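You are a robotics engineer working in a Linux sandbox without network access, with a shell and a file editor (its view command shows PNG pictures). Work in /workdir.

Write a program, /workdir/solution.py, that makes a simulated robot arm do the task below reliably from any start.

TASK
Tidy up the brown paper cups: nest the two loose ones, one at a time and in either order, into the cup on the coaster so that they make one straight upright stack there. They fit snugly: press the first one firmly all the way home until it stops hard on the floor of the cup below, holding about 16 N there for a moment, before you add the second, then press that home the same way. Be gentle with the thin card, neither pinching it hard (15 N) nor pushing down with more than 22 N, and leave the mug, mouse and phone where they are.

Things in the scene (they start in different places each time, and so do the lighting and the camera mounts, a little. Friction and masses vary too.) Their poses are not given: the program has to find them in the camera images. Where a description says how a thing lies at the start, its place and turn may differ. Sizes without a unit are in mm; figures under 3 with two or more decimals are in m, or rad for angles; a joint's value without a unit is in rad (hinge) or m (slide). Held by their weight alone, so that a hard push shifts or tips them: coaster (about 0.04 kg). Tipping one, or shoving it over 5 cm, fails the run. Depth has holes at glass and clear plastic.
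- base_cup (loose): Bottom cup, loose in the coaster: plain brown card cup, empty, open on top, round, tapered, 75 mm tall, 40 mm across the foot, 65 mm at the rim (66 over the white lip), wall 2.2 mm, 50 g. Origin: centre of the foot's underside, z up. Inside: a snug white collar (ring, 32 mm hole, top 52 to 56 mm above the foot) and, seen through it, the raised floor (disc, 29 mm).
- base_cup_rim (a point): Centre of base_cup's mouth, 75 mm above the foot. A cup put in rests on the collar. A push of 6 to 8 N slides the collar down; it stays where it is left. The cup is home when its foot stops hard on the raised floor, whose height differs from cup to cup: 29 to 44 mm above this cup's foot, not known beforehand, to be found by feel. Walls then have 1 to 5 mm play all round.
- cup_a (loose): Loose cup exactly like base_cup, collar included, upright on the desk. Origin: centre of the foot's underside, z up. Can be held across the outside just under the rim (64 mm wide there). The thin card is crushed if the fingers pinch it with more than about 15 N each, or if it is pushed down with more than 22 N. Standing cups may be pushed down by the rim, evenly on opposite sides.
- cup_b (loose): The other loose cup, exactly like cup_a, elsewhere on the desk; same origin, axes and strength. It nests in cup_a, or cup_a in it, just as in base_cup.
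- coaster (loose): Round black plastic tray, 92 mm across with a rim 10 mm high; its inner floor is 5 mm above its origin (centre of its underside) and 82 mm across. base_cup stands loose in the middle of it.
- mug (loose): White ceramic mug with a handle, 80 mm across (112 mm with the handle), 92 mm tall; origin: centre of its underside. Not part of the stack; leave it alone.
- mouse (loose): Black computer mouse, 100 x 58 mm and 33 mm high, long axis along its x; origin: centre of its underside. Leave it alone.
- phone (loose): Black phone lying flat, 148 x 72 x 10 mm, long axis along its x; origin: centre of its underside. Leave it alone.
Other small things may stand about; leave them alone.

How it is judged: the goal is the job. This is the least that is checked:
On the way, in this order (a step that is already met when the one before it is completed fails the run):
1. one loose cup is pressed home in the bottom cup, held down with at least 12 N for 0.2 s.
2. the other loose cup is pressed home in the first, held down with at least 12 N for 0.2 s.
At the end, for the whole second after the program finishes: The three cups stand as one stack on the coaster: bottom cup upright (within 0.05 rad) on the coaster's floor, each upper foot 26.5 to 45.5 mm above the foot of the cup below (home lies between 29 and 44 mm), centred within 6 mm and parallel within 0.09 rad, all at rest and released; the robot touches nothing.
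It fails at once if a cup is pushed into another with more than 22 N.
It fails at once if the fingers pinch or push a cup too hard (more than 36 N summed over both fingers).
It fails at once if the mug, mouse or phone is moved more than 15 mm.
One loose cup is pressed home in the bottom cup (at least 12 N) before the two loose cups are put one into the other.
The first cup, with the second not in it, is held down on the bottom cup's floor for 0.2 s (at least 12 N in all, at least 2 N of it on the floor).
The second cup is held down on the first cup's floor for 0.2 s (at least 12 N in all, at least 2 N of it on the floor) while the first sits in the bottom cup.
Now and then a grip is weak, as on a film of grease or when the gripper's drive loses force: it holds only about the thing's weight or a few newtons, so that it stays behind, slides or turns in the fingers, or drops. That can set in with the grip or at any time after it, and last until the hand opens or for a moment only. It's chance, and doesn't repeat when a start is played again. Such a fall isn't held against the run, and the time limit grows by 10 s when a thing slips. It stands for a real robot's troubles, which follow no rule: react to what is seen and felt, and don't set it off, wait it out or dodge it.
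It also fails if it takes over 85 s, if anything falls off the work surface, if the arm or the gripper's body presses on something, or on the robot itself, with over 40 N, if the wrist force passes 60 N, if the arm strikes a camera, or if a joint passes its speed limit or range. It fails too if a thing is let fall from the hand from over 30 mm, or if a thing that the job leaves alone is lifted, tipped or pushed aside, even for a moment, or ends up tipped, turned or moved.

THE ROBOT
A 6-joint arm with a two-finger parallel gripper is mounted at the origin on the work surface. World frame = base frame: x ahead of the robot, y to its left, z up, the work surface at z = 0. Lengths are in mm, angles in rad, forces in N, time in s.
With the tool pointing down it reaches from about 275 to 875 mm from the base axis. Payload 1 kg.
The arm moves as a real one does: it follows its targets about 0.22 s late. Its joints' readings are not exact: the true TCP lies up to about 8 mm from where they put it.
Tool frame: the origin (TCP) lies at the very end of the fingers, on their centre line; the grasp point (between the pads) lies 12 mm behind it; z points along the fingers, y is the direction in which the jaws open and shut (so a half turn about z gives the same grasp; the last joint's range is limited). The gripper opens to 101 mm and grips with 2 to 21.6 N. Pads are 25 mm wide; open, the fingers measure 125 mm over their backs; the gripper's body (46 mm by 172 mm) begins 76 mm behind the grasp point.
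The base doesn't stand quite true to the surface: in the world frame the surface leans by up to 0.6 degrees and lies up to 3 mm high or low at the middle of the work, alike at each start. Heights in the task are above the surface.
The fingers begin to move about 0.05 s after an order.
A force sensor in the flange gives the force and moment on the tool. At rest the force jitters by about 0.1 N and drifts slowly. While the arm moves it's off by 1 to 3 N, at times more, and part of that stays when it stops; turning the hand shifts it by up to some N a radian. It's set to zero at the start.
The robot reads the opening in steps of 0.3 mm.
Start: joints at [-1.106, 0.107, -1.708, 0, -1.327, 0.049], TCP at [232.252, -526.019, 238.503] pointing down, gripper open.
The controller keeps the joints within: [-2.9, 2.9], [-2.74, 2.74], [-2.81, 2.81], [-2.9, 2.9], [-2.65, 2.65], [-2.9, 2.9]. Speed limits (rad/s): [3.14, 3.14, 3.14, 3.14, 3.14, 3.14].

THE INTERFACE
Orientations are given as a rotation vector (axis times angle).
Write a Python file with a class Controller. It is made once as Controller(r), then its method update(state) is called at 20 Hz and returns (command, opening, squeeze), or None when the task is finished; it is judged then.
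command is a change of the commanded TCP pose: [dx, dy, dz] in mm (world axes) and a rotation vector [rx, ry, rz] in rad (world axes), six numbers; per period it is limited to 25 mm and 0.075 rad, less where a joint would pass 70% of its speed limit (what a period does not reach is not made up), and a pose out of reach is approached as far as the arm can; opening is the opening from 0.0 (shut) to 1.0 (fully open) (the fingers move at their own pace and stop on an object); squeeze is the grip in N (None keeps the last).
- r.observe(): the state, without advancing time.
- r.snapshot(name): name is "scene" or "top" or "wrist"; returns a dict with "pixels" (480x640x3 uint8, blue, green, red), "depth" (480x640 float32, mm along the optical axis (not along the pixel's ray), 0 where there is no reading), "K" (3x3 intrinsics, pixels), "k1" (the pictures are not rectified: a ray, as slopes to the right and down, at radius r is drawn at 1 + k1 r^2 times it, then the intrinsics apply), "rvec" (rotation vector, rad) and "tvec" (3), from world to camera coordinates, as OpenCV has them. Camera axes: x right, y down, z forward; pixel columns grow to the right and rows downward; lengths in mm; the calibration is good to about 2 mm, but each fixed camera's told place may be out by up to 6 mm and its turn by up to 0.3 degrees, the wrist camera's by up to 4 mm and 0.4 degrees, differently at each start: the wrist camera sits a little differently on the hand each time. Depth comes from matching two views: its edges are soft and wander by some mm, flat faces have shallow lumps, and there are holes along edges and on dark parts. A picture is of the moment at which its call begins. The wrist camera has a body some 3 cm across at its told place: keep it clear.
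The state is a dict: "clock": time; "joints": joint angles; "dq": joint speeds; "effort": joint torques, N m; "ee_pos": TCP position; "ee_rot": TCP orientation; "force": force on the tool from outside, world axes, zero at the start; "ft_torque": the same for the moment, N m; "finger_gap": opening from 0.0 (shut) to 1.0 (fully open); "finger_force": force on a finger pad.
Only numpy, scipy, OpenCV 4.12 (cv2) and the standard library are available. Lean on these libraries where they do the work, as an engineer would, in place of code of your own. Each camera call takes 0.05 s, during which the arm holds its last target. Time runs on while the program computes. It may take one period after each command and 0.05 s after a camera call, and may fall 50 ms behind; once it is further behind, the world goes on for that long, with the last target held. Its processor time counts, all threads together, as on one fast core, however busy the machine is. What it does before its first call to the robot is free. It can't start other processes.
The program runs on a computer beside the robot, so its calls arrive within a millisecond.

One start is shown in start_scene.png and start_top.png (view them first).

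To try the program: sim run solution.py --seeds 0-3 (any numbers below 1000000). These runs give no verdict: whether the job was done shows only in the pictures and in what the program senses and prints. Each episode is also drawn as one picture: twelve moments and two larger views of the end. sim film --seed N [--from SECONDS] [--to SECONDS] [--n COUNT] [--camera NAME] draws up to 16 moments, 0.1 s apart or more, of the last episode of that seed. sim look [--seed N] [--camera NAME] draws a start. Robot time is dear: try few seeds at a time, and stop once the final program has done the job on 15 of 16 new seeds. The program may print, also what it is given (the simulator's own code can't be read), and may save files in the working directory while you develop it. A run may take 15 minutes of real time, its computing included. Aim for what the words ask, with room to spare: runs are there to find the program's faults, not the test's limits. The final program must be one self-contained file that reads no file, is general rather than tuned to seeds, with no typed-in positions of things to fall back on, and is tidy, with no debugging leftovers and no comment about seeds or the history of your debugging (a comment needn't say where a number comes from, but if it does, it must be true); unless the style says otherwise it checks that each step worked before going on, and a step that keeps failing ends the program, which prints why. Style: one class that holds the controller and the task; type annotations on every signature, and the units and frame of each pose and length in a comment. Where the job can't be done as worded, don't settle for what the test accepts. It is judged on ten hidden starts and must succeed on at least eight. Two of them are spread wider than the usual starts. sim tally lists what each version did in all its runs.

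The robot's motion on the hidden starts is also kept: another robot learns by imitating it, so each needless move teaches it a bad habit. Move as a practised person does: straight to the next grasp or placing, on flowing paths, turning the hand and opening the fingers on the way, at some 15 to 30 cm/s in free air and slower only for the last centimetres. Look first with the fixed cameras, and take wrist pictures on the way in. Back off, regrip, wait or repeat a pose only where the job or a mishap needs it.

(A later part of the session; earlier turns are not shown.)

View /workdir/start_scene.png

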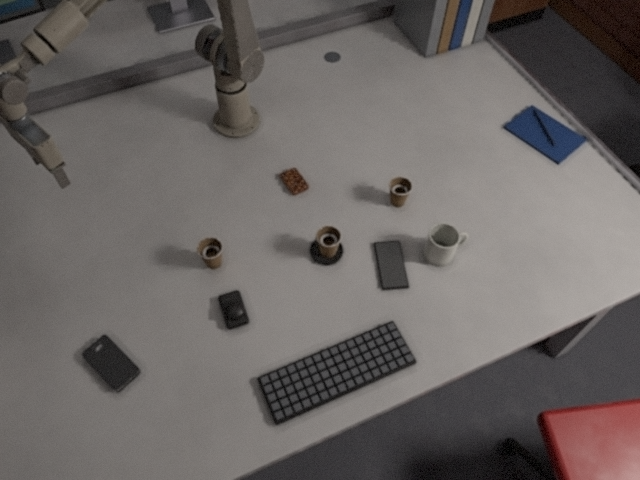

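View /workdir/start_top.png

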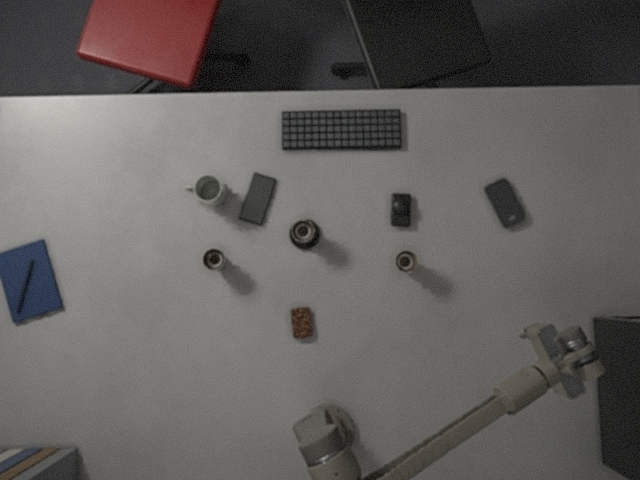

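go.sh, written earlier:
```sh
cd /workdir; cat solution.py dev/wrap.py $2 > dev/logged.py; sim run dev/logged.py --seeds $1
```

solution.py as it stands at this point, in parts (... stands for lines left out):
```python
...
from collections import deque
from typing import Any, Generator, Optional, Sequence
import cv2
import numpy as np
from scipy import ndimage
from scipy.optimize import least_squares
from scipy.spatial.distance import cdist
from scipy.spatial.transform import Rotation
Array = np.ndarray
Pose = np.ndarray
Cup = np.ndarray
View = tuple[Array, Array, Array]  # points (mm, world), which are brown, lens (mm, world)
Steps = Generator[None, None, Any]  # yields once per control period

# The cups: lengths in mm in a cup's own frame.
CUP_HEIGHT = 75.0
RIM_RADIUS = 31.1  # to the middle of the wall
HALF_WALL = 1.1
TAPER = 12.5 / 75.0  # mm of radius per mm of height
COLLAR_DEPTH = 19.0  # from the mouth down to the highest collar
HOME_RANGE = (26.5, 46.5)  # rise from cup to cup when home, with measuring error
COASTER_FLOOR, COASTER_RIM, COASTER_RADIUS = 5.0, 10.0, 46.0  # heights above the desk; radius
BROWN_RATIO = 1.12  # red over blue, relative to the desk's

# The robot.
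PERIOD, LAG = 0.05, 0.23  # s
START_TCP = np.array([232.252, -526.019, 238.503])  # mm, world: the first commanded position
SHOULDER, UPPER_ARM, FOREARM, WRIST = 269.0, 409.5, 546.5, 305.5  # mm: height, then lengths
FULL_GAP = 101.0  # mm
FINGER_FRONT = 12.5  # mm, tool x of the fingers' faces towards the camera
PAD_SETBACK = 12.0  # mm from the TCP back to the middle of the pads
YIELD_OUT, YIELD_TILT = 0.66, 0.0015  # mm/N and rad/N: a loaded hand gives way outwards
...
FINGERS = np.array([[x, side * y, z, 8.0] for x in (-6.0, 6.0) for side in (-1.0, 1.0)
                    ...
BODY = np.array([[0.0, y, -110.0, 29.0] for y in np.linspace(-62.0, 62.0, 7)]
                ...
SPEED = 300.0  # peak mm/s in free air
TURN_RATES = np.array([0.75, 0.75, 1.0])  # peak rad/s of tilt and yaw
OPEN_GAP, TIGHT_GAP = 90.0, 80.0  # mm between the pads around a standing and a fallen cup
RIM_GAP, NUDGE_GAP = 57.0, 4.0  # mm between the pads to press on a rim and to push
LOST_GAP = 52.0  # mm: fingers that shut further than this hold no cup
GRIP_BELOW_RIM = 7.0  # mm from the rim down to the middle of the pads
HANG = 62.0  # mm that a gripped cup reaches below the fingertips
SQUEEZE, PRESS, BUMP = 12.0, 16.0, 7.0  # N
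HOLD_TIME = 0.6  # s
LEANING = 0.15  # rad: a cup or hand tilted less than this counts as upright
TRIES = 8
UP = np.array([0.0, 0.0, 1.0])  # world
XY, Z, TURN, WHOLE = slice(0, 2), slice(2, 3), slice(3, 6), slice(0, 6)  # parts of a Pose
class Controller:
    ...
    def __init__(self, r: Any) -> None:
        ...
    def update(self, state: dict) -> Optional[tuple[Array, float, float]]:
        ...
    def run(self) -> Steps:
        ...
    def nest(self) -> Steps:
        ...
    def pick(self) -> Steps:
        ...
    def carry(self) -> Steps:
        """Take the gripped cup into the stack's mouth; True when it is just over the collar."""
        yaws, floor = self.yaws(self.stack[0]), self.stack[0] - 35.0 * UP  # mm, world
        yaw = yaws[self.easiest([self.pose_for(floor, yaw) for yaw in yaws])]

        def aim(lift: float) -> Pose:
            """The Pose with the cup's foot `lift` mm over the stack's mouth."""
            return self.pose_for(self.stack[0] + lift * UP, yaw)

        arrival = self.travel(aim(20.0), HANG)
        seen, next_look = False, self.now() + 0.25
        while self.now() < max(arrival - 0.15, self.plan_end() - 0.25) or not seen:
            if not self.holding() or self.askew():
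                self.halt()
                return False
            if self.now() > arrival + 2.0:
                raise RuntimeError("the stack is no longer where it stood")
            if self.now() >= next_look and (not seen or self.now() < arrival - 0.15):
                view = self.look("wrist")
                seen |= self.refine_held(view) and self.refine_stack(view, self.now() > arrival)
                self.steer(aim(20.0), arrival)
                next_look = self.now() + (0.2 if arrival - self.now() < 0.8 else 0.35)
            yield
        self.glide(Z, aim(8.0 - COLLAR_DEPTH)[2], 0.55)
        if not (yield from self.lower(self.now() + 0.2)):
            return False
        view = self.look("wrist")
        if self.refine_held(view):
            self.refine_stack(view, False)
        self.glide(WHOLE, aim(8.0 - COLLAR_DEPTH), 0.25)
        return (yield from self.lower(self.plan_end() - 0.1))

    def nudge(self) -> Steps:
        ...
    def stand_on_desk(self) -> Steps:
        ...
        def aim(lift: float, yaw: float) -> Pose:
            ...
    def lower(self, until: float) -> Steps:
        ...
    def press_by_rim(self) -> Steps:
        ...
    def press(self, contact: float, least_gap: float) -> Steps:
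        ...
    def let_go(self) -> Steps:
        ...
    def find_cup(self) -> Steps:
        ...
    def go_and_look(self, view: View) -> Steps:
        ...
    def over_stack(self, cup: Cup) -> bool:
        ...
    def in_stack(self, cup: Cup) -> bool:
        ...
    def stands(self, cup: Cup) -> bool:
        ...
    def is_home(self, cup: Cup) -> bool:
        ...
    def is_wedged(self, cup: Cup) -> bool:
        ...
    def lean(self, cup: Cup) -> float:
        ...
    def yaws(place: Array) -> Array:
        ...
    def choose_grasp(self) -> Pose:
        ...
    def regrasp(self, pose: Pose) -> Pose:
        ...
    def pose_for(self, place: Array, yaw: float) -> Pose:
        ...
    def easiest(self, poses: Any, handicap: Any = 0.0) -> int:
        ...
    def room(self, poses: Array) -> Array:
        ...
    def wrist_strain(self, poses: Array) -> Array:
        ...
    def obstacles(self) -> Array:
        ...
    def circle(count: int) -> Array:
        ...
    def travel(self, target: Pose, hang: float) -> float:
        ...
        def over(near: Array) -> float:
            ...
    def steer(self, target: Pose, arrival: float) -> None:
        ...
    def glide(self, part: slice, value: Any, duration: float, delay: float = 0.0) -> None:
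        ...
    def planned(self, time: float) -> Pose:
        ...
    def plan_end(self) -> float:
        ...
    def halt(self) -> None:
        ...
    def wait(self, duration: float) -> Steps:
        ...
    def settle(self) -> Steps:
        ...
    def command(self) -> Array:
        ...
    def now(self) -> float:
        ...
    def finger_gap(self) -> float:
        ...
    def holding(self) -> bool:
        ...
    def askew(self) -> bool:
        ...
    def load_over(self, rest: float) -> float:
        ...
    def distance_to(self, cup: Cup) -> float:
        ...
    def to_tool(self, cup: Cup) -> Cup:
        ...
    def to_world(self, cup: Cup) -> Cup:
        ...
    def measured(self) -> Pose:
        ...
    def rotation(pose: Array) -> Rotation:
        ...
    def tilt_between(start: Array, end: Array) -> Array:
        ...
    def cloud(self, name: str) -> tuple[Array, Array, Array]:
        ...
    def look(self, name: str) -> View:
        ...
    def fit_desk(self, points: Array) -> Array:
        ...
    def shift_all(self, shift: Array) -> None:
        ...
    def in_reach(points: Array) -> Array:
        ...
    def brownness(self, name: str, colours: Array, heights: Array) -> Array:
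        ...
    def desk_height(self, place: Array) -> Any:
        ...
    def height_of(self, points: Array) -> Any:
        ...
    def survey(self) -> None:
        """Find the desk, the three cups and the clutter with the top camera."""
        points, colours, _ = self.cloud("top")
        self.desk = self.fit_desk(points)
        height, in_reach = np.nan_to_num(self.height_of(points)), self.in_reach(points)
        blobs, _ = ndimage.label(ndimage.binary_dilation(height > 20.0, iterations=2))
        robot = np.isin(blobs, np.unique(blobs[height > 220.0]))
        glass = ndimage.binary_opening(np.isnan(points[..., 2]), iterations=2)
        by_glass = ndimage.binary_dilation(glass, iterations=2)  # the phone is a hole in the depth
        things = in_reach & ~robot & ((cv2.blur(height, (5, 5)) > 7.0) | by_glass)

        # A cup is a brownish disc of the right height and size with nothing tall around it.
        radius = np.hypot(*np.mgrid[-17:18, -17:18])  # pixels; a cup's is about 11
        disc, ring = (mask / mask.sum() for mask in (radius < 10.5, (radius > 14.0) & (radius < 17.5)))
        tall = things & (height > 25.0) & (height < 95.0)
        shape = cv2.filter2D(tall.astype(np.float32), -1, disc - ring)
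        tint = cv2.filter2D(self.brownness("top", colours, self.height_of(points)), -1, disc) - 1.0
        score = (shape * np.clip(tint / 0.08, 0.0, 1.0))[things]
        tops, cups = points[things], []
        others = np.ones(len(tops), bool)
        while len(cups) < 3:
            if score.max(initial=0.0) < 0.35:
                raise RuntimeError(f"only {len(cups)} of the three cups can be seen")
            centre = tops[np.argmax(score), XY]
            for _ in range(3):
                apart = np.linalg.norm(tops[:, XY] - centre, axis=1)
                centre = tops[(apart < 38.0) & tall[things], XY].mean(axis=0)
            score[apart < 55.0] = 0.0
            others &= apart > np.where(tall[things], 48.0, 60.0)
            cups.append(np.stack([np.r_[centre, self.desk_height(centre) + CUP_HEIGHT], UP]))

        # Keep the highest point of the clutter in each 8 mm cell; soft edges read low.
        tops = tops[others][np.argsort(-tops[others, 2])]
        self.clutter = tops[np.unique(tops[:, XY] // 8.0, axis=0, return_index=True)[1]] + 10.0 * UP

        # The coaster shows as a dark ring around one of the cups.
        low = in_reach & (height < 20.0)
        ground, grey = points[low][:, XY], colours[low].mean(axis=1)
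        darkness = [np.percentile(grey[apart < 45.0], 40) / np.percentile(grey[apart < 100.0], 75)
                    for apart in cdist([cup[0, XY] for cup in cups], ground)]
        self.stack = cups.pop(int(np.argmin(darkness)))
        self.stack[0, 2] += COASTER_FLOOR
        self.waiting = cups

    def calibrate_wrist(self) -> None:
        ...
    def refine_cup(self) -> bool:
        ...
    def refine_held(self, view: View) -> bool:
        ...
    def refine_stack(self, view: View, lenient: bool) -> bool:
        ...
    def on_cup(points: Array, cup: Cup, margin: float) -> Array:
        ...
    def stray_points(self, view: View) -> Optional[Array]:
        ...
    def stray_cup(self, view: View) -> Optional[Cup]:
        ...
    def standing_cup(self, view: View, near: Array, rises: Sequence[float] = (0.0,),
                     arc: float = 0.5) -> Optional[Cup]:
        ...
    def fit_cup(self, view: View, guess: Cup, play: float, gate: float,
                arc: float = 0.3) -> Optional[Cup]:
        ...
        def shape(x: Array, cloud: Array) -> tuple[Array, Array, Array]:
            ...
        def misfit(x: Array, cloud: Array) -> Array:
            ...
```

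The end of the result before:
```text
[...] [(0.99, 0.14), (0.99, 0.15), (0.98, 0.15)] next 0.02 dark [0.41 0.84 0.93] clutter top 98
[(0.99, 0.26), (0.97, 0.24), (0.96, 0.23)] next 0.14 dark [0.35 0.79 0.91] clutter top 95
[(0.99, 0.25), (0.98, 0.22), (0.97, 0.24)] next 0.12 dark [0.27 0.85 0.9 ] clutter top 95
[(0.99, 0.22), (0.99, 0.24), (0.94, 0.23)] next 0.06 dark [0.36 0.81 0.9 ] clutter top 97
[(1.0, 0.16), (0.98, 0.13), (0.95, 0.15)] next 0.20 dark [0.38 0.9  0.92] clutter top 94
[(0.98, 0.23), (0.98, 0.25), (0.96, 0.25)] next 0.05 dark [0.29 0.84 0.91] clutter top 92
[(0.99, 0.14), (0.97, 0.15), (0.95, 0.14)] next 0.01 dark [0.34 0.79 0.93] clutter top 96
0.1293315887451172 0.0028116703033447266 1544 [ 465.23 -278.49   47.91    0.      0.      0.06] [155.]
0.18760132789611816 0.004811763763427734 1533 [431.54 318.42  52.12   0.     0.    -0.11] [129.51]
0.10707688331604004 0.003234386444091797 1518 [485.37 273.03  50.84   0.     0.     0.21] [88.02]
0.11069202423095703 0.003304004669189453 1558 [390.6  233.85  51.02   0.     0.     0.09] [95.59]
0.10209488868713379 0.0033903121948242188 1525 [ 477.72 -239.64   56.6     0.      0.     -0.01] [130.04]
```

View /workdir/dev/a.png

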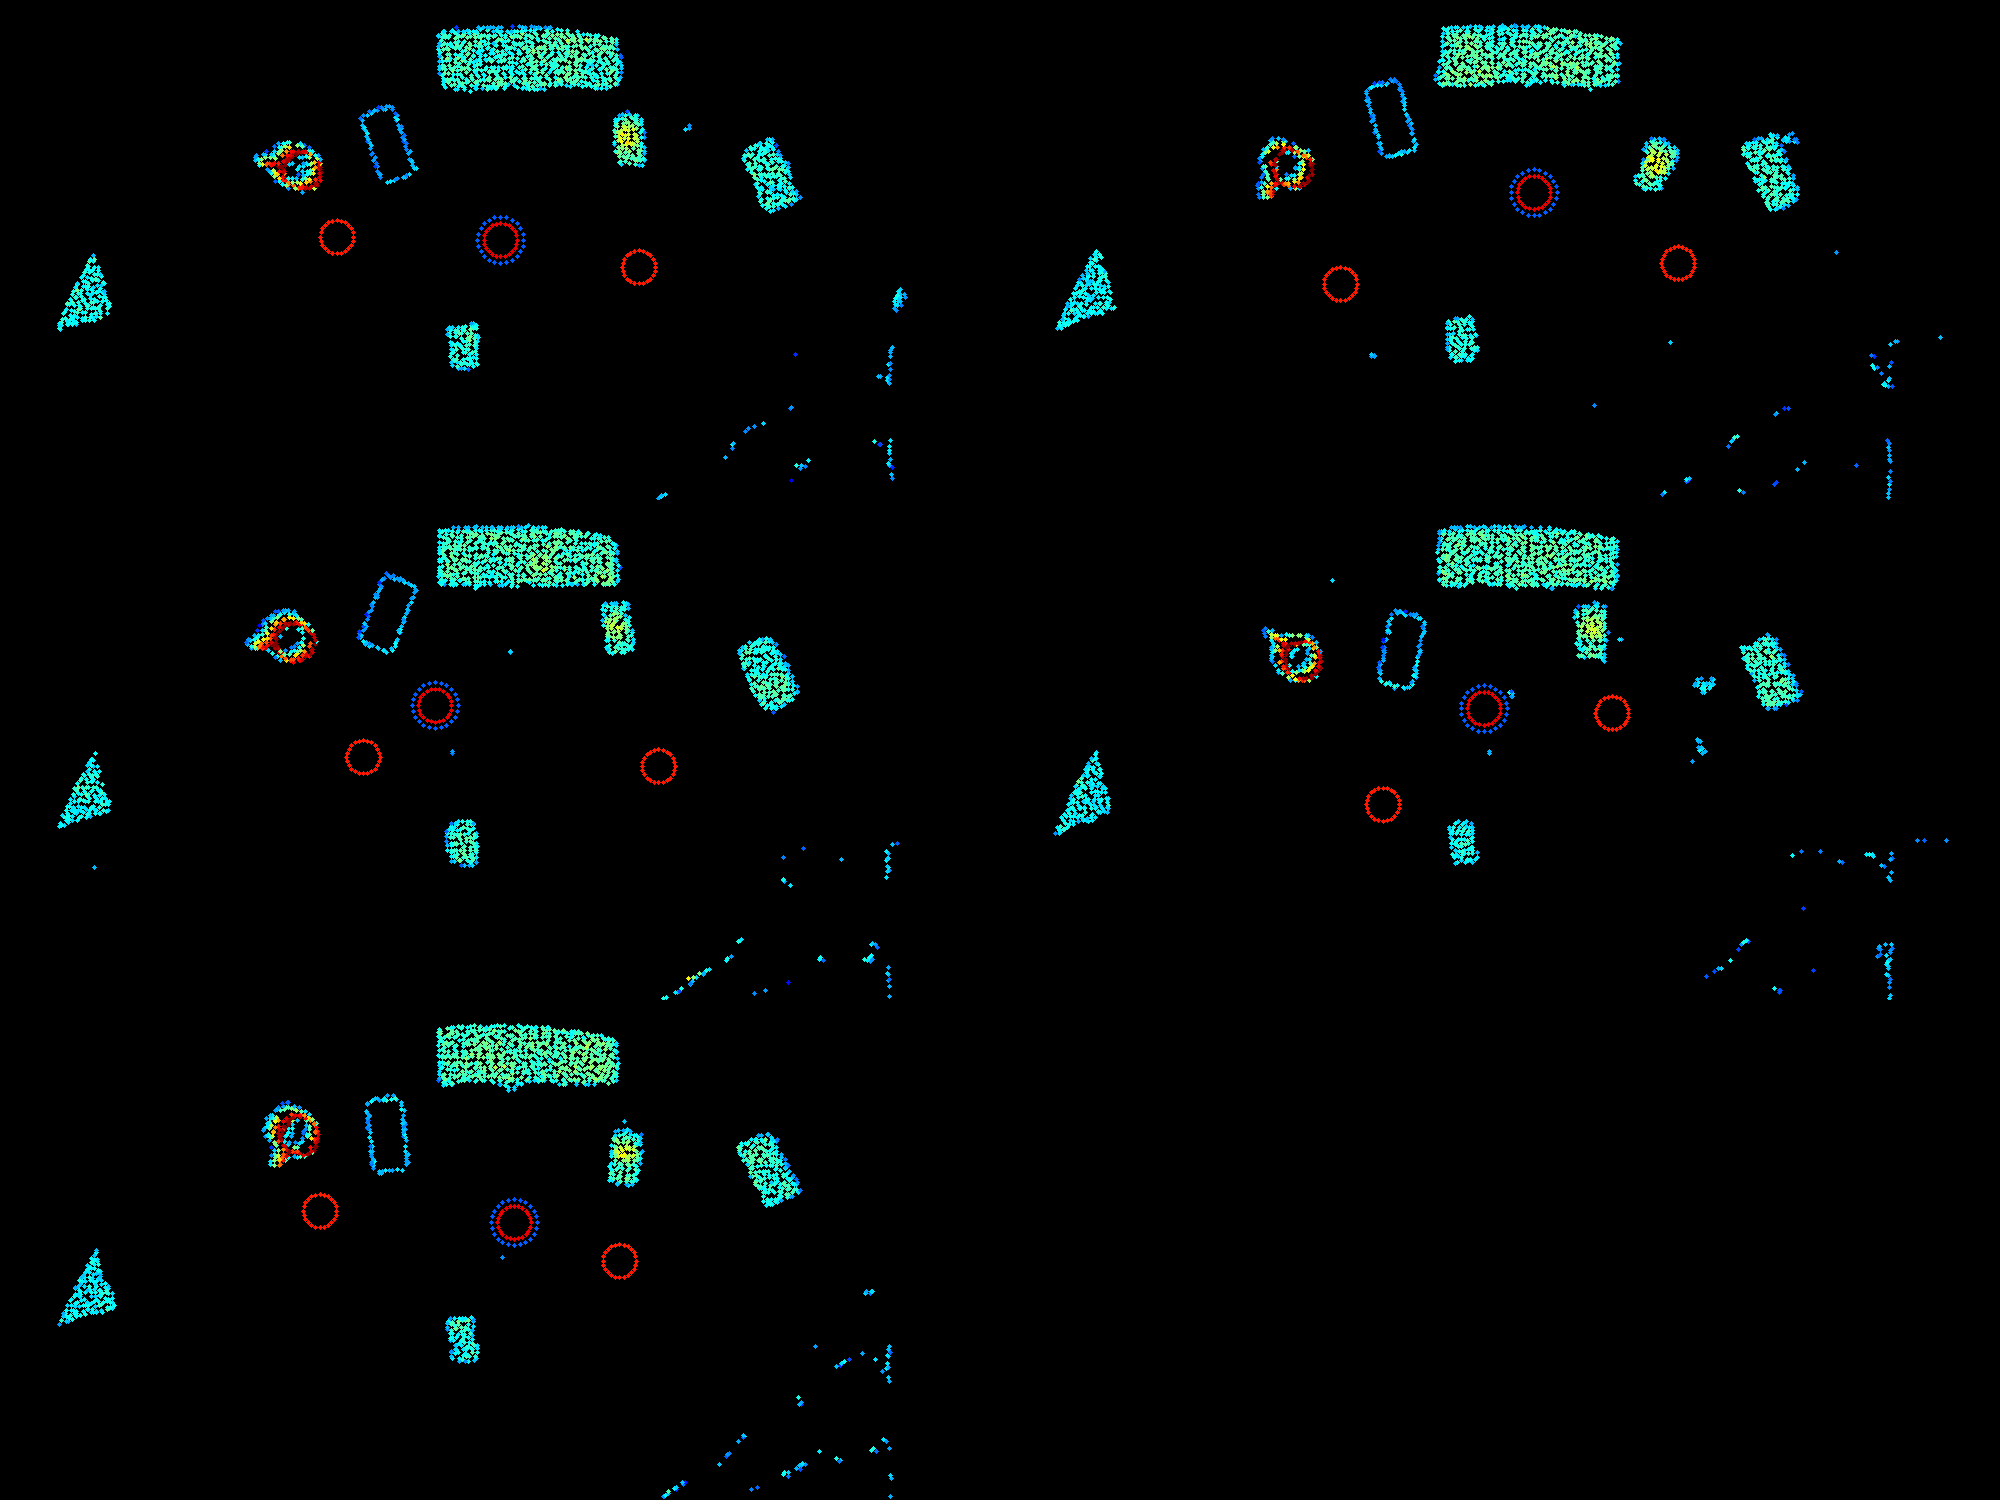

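```bash
cd /workdir; python3 - <<'E'
s=open('solution.py').read()
a="        things = in_reach & ~robot & ((cv2.blur(height, (5, 5)) > 7.0) | by_glass)\n"
assert a in s
s=s.replace(a,"        raised = ndimage.binary_opening(cv2.blur(height, (5, 5)) > 7.5, iterations=3)\n        things = in_reach & ~robot & (raised | by_glass | (height > 25.0))\n")
open('solution.py','w').write(s)
E
rm dev/old/*.pkl.0[2-9]*; mv dev/runs/* dev/old; bash dev/go.sh 13-14 dev/f_drop2.py
cat > dev/f_drop3.py <<'E'
def _fault(s,o):
    # dropped at the stack: first cup while going in, second just before it is over the mouth
    n=len(s.waiting);d=s.__dict__.setdefault('t0',{})
    if s.tag=='carry' and n not in d and s.distance_to(s.stack)<(8 if n else 40): d[n]=s.now();print('DROP',s.now())
    if n in d and s.now()<d[n]+.15: return o[0],.70,o[2]
    return o
Controller.fault=_fault
E
bash dev/go.sh 15-17 dev/f_drop3.py
```

```text
seed 13: ran (28.35 s)
  peaks (forces smoothed over 0.04 s; joint_speed as a share of its limit): {'wrist_N': 15.64, 'joint_speed': 0.24}
  printed:
    DROP 3.55
     4.0 carry False [ -0.97  -0.4  -17.9   -0.04  -0.01  -1.  ]
     4.3 find_cup None [ 513.88 -146.3    78.96   -0.03    0.      1.  ]
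    4.3 s: the cup is not home yet; going on from where it is.
     7.1 carry True [ -1.2   -0.43 -18.21  -0.04  -0.01  -1.  ]
       press True dur 4.3 rest -0.2 peak 15.6 held 1.05s slide~6.5 contact-margin 3.1 dev 2.1 tips over rim 15.8 gap 62.9->62.9
     11.8 find_cup None [550.37 -33.91 117.09  -0.03   0.01   1.  ]
       home True [-2.21 -0.23 33.16] lean 0.005 floors [33.32 33.36 33.37] wedged False
    DROP 16.1
     16.6 carry False [-1.04 -0.26 -9.7  -0.02 -0.01 -1.  ]
     17.9 find_cup None [560.11  59.42  79.07  -0.04   0.02   1.  ]
    17.9 s: the cup is not home yet; going on from where it is.
     22.0 carry True [ -1.5   -0.32 -17.43  -0.02  -0.01  -1.  ]
       press True dur 4.2 rest -0.2 peak 16.1 held 1.10s slide~6.5 contact-margin 2.8 dev 2.0 tips over rim 21.9 gap 64.1->62.6
     26.6 find_cup None [549.18 -36.77 153.04  -0.03   0.01   1.  ]
       home True [-2.17 -3.01 35.94] lean 0.007 floors [36.44 36.31 36.  ] wedged False
    Done: three cups stand in one stack.
    /workdir/dev/runs/16471930.pkl
seed 14: ran (51.4 s, 0.05 s of it while the program computed)
  peaks (forces smoothed over 0.04 s; joint_speed as a share of its limit): {'wrist_N': 15.05, 'joint_speed': 0.5}
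  printed:
     3.7 carry False [ -0.09  -0.17 -13.32  -0.04  -0.01  -1.  ]
     4.2 find_cup None [ 570.06 -225.36   78.58   -0.03   -0.      1.  ]
    4.2 s: the cup is not home yet; going on from where it is.
    DROP 6.15
     6.6 carry False [ -1.16  -0.22 -18.32  -0.03  -0.01  -1.  ]
     7.2 find_cup None [577.36 -20.49  33.75   0.02   0.99   0.16]
    7.2 s: the cup is not home yet; going on from where it is.
     16.4 stand_on_desk None 
     16.6 find_cup None [515.02 -95.96  77.66  -0.02   0.01   1.  ]
    16.6 s: the cup is not home yet; going on from where it is.
     21.2 carry True [ -0.63  -0.29 -18.03  -0.03  -0.    -1.  ]
       press True dur 5.0 rest -0.7 peak 15.5 held 0.95s slide~6.7 contact-margin 4.1 dev 1.9 tips over rim 10.8 gap 63.8->63.8
     26.5 find_cup None [581.41  32.66 111.78  -0.03  -0.     1.  ]
       home True [-1.77 -0.43 29.11] lean 0.008 floors [29.27 29.15] wedged False
    DROP 29.8
     30.2 carry False [ -0.89  -0.15 -18.6   -0.02   0.    -1.  ]
     31.4 find_cup None [626.92 119.93  35.26   0.98   0.11   0.19]
    31.4 s: the cup is not home yet; going on from where it is.
     39.9 stand_on_desk None 
     40.1 find_cup None [525.3  162.24  75.87  -0.01  -0.     1.  ]
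    40.1 s: the cup is not home yet; going on from where it is.
     44.8 carry True [ -0.55  -0.11 -18.14  -0.02  -0.    -1.  ]
       press True dur 4.4 rest -0.3 peak 15.4 held 1.05s slide~6.4 contact-margin 8.2 dev 1.5 tips over rim 14.3 gap 62.9->62.9
     49.5 find_cup None [586.19  32.44 144.68  -0.02  -0.     1.  ]
       home True [-1.46 -0.29 32.67] lean 0.004 floors [32.87 32.48] wedged False
    Done: three cups stand in one stack.
    /workdir/dev/runs/16506348.pkl
seed 13 drawn, picture: /workdir/pics/film_31_13.png
seed 14 drawn, picture: /workdir/pics/film_31_14.png
2 run
seed 15: ran (34.8 s, 0.15 s of it while the program computed)
  peaks (forces smoothed over 0.04 s; joint_speed as a share of its limit): {'wrist_N': 15.81, 'joint_speed': 0.38}
  printed:
    DROP 5.6
     5.8 carry True [ -0.56  -0.27 -18.    -0.01  -0.    -1.  ]
       press False dur 0.2 rest 0.1 peak 0.8 held 0.00s slide~0.0 contact-margin -24.0 dev 0.0 tips over rim 56.9 gap 69.1->67.3
     6.6 find_cup None [434.47  73.39 132.11  -0.02  -0.05   1.  ]
    6.6 s: the cup is not home yet; going on from where it is.
       press True dur 3.2 rest 0.7 peak 15.8 held 0.90s slide~6.2 contact-margin 4.5 dev 2.2 tips over rim 42.6 gap 56.9->56.9
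     10.7 press_by_rim True 
     10.9 find_cup None [434.58  80.11 123.54  -0.02   0.     1.  ]
       home True [ 2.56 -0.79 43.49] lean 0.013 floors [43.3  42.57] wedged False
    DROP 14.55
     14.9 carry True [ -0.31  -0.31 -18.02  -0.01  -0.    -1.  ]
       press False dur 0.1 rest 0.3 peak 0.0 held 0.00s slide~0.0 contact-margin -24.3 dev 0.0 tips over rim 66.3 gap 55.1->55.1
     17.1 find_cup None [427.85  54.8  167.79  -0.12  -0.61   0.78]
    17.1 s: the cup is not home yet; going on from where it is.
     25.1 stand_on_desk None 
     25.4 find_cup None [427.72 -65.51  74.64  -0.02   0.     1.  ]
    25.4 s: the cup is not home yet; going on from where it is.
     28.5 carry True [ -0.41  -0.26 -18.11  -0.02  -0.01  -1.  ]
       press True dur 4.0 rest 0.1 peak 16.3 held 0.95s slide~6.8 contact-margin 5.4 dev 2.2 tips over rim 13.6 gap 63.2->62.6
     33.0 find_cup None [431.37  88.17 157.24  -0.02  -0.01   1.  ]
       home True [-1.1  -0.07 33.97] lean 0.011 floors [34.47 33.73 33.83] wedged False
    Done: three cups stand in one stack.
    /workdir/dev/runs/16590630.pkl
seed 16: ran (35.08 s, 0.18 s of it while the program computed)
  peaks (forces smoothed over 0.04 s; joint_speed as a share of its limit): {'wrist_N': 16.04, 'joint_speed': 0.24}
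  printed:
    DROP 5.1417
     5.3 carry True [ -0.43  -0.13 -18.13  -0.02  -0.01  -1.  ]
       press False dur 0.2 rest 0.1 peak 0.5 held 0.00s slide~0.0 contact-margin -24.1 dev 0.0 tips over rim 53.1 gap 69.4->67.6
     6.2 find_cup None [577.26 -17.13 133.6   -0.01  -0.06   1.  ]
    6.2 s: the cup is not home yet; going on from where it is.
       press True dur 4.2 rest -0.1 peak 15.9 held 1.05s slide~6.4 contact-margin 3.7 dev 2.0 tips over rim 33.9 gap 56.9->56.9
     11.3 press_by_rim True 
     11.5 find_cup None [575.01  -8.89 115.36  -0.02   0.     1.  ]
       home True [-1.11 -0.71 34.15] lean 0.008 floors [34.   33.87 34.16] wedged False
    DROP 15.1417
     15.5 carry True [  1.78  -0.09 -16.45  -0.01   0.    -1.  ]
       press False dur 0.1 rest 1.1 peak 0.0 held 0.00s slide~0.0 contact-margin -23.3 dev 0.0 tips over rim 66.8 gap 55.1->55.1
     17.2 find_cup None [593.96 -31.01 160.01   0.4   -0.53   0.75]
    17.2 s: the cup is not home yet; going on from where it is.
     24.7 stand_on_desk None 
     24.9 find_cup None [ 552.18 -150.99   78.37   -0.02    0.01    1.  ]
    24.9 s: the cup is not home yet; going on from where it is.
     28.1 carry True [ -1.24  -0.15 -17.62  -0.03  -0.01  -1.  ]
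       press True dur 4.7 rest -0.4 peak 15.6 held 1.00s slide~6.6 contact-margin 4.8 dev 2.1 tips over rim 14.7 gap 64.1->64.1
     33.2 find_cup None [570.88  -4.25 148.53  -0.03   0.01   1.  ]
       home True [-1.9   0.09 32.75] lean 0.014 floors [33.24 33.33 32.7 ] wedged False
    Done: three cups stand in one stack.
    /workdir/dev/runs/16567363.pkl
seed 17: ran (38.78 s, 0.13 s of it while the program computed)
  peaks (forces smoothed over 0.04 s; joint_speed as a share of its limit): {'wrist_N': 15.31, 'joint_speed': 0.28}
  printed:
    DROP 4.7333
     4.9 carry True [ -0.6   -0.37 -18.12  -0.03  -0.01  -1.  ]
       press False dur 0.2 rest 0.3 peak 0.6 held 0.00s slide~0.0 contact-margin -22.8 dev 0.0 tips over rim 57.1 gap 69.4->67.6
     5.7 find_cup None [568.62 -40.55 132.39  -0.05  -0.04   1.  ]
    5.7 s: the cup is not home yet; going on from where it is.
       press True dur 4.0 rest 0.2 peak 15.4 held 1.00s slide~6.5 contact-margin 3.4 dev 1.8 tips over rim 35.5 gap 56.9->56.9
     10.6 press_by_rim True 
     10.8 find_cup None [571.41 -34.58 116.72  -0.04   0.01   1.  ]
       home True [-3.55 -1.4  35.15] lean 0.017 floors [35.54 34.91] wedged False
    DROP 15.7833
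     16.2 carry False [ -0.34   0.01 -14.04  -0.02   0.12  -0.99]
     18.3 find_cup None [557.6  -56.24 158.84  -0.17  -0.69   0.7 ]
    18.3 s: the cup is not home yet; going on from where it is.
     27.9 stand_on_desk None 
     28.1 find_cup None [ 456.8  -117.84   77.28   -0.01    0.01    1.  ]
    28.1 s: the cup is not home yet; going on from where it is.
     31.7 carry True [ -1.1   -0.25 -17.7   -0.03  -0.    -1.  ]
       press True dur 4.9 rest -0.2 peak 15.8 held 1.05s slide~6.7 contact-margin 6.7 dev 1.9 tips over rim 10.9 gap 64.1->64.1
     37.0 find_cup None [564.23 -21.6  145.77  -0.03   0.01   1.  ]
       home True [-2.11  0.15 28.86] lean 0.011 floors [29.1  28.94 29.14 28.85] wedged False
    Done: three cups stand in one stack.
    /workdir/dev/runs/16575606.pkl
seed 15 drawn, picture: /workdir/pics/film_34_15.png
seed 16 drawn, picture: /workdir/pics/film_34_16.png
seed 17 drawn, picture: /workdir/pics/film_34_17.png
3 run
```

```bash
cd /workdir; python3 - <<'E'
s=open('solution.py').read()
def rep(a,b,n=1):
    global s
    assert s.count(a)==n,(a,s.count(a)); s=s.replace(a,b)
rep('''        yaws, floor = self.yaws(self.stack[0]), self.stack[0] - 35.0 * UP  # mm, world
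        yaw = yaws[self.easiest([self.pose_for(floor, yaw) for yaw in yaws])]

        def aim(lift: float) -> Pose:
            """The Pose with the cup's foot `lift` mm over the stack's mouth."""
            return self.pose_for(self.stack[0] + lift * UP, yaw)
''','''        yaws = self.yaws(self.stack[0])
        yaw = yaws[self.easiest([self.pose_for(self.stack[0] - FLOOR_DEPTH * UP, yaw)
                                 for yaw in yaws])]

        def aim(lift: float) -> Pose:
            """The Pose with the foot `lift` mm over the stack's mouth, in line with its floor."""
            floor = self.stack[0] - FLOOR_DEPTH * self.upright  # mm, world
            return self.pose_for(floor + (FLOOR_DEPTH + lift) * UP, yaw)
''')
rep("HOME_RANGE =","FLOOR_DEPTH = 38.0  # from the mouth down to a middling floor\nHOME_RANGE =")
open('solution.py','w').write(s)
E
cat > dev/f_drop4.py <<'E'
def _fault(s,o):
    # second cup dropped close to the stack; a nudge is forced if none comes about by itself
    n=len(s.waiting);d=s.__dict__.setdefault('t0',{})
    if s.tag=='carry' and n==0 and n not in d and s.distance_to(s.stack)<135: d[n]=s.now();print('DROP',s.now())
    if n in d and s.now()<d[n]+.15: return o[0],.70,o[2]
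    return o
Controller.fault=_fault
def _room(s,p):
    r=_Base.room(s,p)
    if len(p)==1:
        print('room',r,'cup-stack',(s.cup[0]-s.stack[0])[:2])
        if not hasattr(s,'nudged'): s.nudged=1;return r*0
    return r
Controller.room=_room
E
rm dev/old/*.pkl.0[2-9]*; mv dev/runs/* dev/old; bash dev/go.sh 18-21 dev/f_drop4.py
```

```text
seed 18: ran (39.86 s, 0.16 s of it while the program computed)
  peaks (forces smoothed over 0.04 s; joint_speed as a share of its limit): {'wrist_N': 14.84, 'joint_speed': 0.39}
  printed:
     4.3 carry True [ -0.82  -0.32 -18.17  -0.02  -0.    -1.  ]
       press True dur 3.9 rest -0.6 peak 16.0 held 0.90s slide~6.6 contact-margin 6.7 dev 2.1 tips over rim 19.0 gap 63.2->63.2
     8.6 find_cup None [433.27 -77.07 118.88  -0.03   0.01   1.  ]
       home True [-0.72 -0.05 37.79] lean 0.008 floors [38.45 37.62] wedged False
    DROP 13.0917
     13.6 carry False [ -0.5   -0.26 -18.21  -0.02   0.    -1.  ]
     15.2 find_cup None [460.89  83.16  32.81   0.05   0.99   0.15]
    15.2 s: the cup is not home yet; going on from where it is.
    room [48.41] cup-stack [ 27.62 160.23]
     19.2 nudge None 
     19.2 pick False 
     19.5 find_cup None [431.9  138.34  30.75  -0.     0.99   0.16]
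    19.5 s: the cup is not home yet; going on from where it is.
    room [33.07] cup-stack [ -1.37 215.4 ]
     28.7 stand_on_desk None 
     28.9 find_cup None [427.77 162.16  75.22  -0.02  -0.01   1.  ]
    28.9 s: the cup is not home yet; going on from where it is.
     33.2 carry True [ -0.35  -0.27 -18.03  -0.02  -0.    -1.  ]
       press True dur 4.5 rest -0.4 peak 15.9 held 0.95s slide~6.7 contact-margin 5.0 dev 2.1 tips over rim 12.5 gap 64.1->64.1
     38.1 find_cup None [432.17 -79.02 149.85  -0.03  -0.     1.  ]
       home True [-0.46  0.09 31.13] lean 0.011 floors [31.43 31.27] wedged False
    Done: three cups stand in one stack.
    /workdir/dev/runs/16694419.pkl
seed 19: ran (40.33 s, 0.23 s of it while the program computed)
  peaks (forces smoothed over 0.04 s; joint_speed as a share of its limit): {'wrist_N': 15.13, 'joint_speed': 0.38}
  printed:
     5.6 carry True [ -0.89  -0.26 -18.14  -0.03  -0.01  -1.  ]
       press True dur 3.8 rest -0.9 peak 15.7 held 0.95s slide~6.8 contact-margin 6.9 dev 1.9 tips over rim 22.6 gap 62.6->62.6
     9.8 find_cup None [523.21  61.73 121.39  -0.03  -0.     1.  ]
       home True [-0.95 -0.51 41.13] lean 0.009 floors [41.71 41.14 41.27] wedged False
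    DROP 14.425
     14.9 carry False [-1.17 -0.16 -9.98 -0.02  0.   -1.  ]
     16.5 find_cup None [475.71 219.67  31.12  -0.27   0.95   0.15]
    16.5 s: the cup is not home yet; going on from where it is.
    room [99.81] cup-stack [-47.14 156.69]
     20.0 nudge None 
     20.0 pick False 
     20.3 find_cup None [484.99 274.36  30.04  -0.4    0.91   0.14]
    20.3 s: the cup is not home yet; going on from where it is.
    room [94.6] cup-stack [-37.87 211.37]
     30.0 stand_on_desk None 
     30.2 find_cup None [481.36 274.21  70.99  -0.03   0.     1.  ]
    30.2 s: the cup is not home yet; going on from where it is.
     34.3 carry True [ -0.84  -0.18 -17.18  -0.03   0.    -1.  ]
       press True dur 3.9 rest -1.0 peak 16.0 held 1.05s slide~6.7 contact-margin 6.1 dev 2.1 tips over rim 24.7 gap 64.1->64.1
     38.5 find_cup None [523.41  60.22 164.02  -0.03  -0.     1.  ]
       home True [-0.95 -0.24 42.57] lean 0.004 floors [42.42 42.8  42.78] wedged False
    Done: three cups stand in one stack.
    /workdir/dev/runs/16694817.pkl
seed 20: ran (39.57 s, 0.27 s of it while the program computed)
  peaks (forces smoothed over 0.04 s; joint_speed as a share of its limit): {'wrist_N': 15.27, 'joint_speed': 0.43}
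  printed:
     4.5 carry True [ -0.48  -0.16 -18.08  -0.02   0.    -1.  ]
       press True dur 4.1 rest -0.5 peak 15.8 held 1.10s slide~6.9 contact-margin 4.2 dev 2.1 tips over rim 21.8 gap 63.5->63.5
     8.9 find_cup None [ 540.54 -107.17  122.29   -0.02   -0.      1.  ]
       home True [-0.68 -0.53 39.99] lean 0.009 floors [40.02 40.01 39.82] wedged False
    DROP 13.4667
     14.0 carry False [ -0.25  -0.13 -18.37  -0.01   0.    -1.  ]
     16.4 go_and_look None 
     16.7 find_cup None [441.27  36.97  31.55  -0.77   0.62   0.15]
    16.7 s: the cup is not home yet; going on from where it is.
    room [52.39] cup-stack [-99.27 144.13]
     19.6 nudge None 
     19.6 pick False 
     19.9 find_cup None [510.97  35.54  32.52  -0.77   0.62   0.15]
    19.9 s: the cup is not home yet; going on from where it is.
    room [58.85] cup-stack [-29.57 142.71]
     29.4 stand_on_desk None 
     29.6 find_cup None [508.36  36.89  73.19  -0.02  -0.     1.  ]
    29.6 s: the cup is not home yet; going on from where it is.
     33.5 carry True [ -0.18  -0.13 -17.69  -0.02  -0.    -1.  ]
       press True dur 3.9 rest -0.3 peak 15.7 held 1.10s slide~6.7 contact-margin 6.0 dev 2.0 tips over rim 24.2 gap 64.1->64.1
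     37.8 find_cup None [ 540.06 -106.48  164.35   -0.02   -0.      1.  ]
       home True [-1.05  0.08 42.29] lean 0.006 floors [41.72 42.08] wedged False
    Done: three cups stand in one stack.
    /workdir/dev/runs/16678231.pkl
seed 21: ran (20.5 s, 0.1 s of it while the program computed)
  peaks (forces smoothed over 0.04 s; joint_speed as a share of its limit): {'wrist_N': 14.9, 'joint_speed': 0.17}
  printed:
     6.1 carry True [ -0.75  -0.28 -18.08  -0.02  -0.01  -1.  ]
       press True dur 4.4 rest -0.7 peak 15.8 held 0.95s slide~6.9 contact-margin 4.7 dev 2.0 tips over rim 14.6 gap 63.2->63.2
     10.9 find_cup None [521.23  87.73 112.77  -0.02   0.     1.  ]
       home True [-0.68 -0.24 33.06] lean 0.005 floors [32.91 32.89] wedged False
    DROP 12.5
     14.0 carry True [  3.    -0.34 -12.29  -0.04  -0.    -1.  ]
       press True dur 4.4 rest -0.4 peak 15.6 held 1.10s slide~6.6 contact-margin 2.3 dev 2.1 tips over rim 23.1 gap 63.5->63.5
     18.7 find_cup None [519.69  89.22 145.22  -0.03   0.01   1.  ]
       home True [-0.7   0.9  35.73] lean 0.015 floors [] wedged False
    Done: three cups stand in one stack.
    /workdir/dev/runs/16653709.pkl
seed 18 drawn, picture: /workdir/pics/film_38_18.png
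seed 19 drawn, picture: /workdir/pics/film_38_19.png
seed 20 drawn, picture: /workdir/pics/film_38_20.png
seed 21 drawn, picture: /workdir/pics/film_38_21.png
4 run
```

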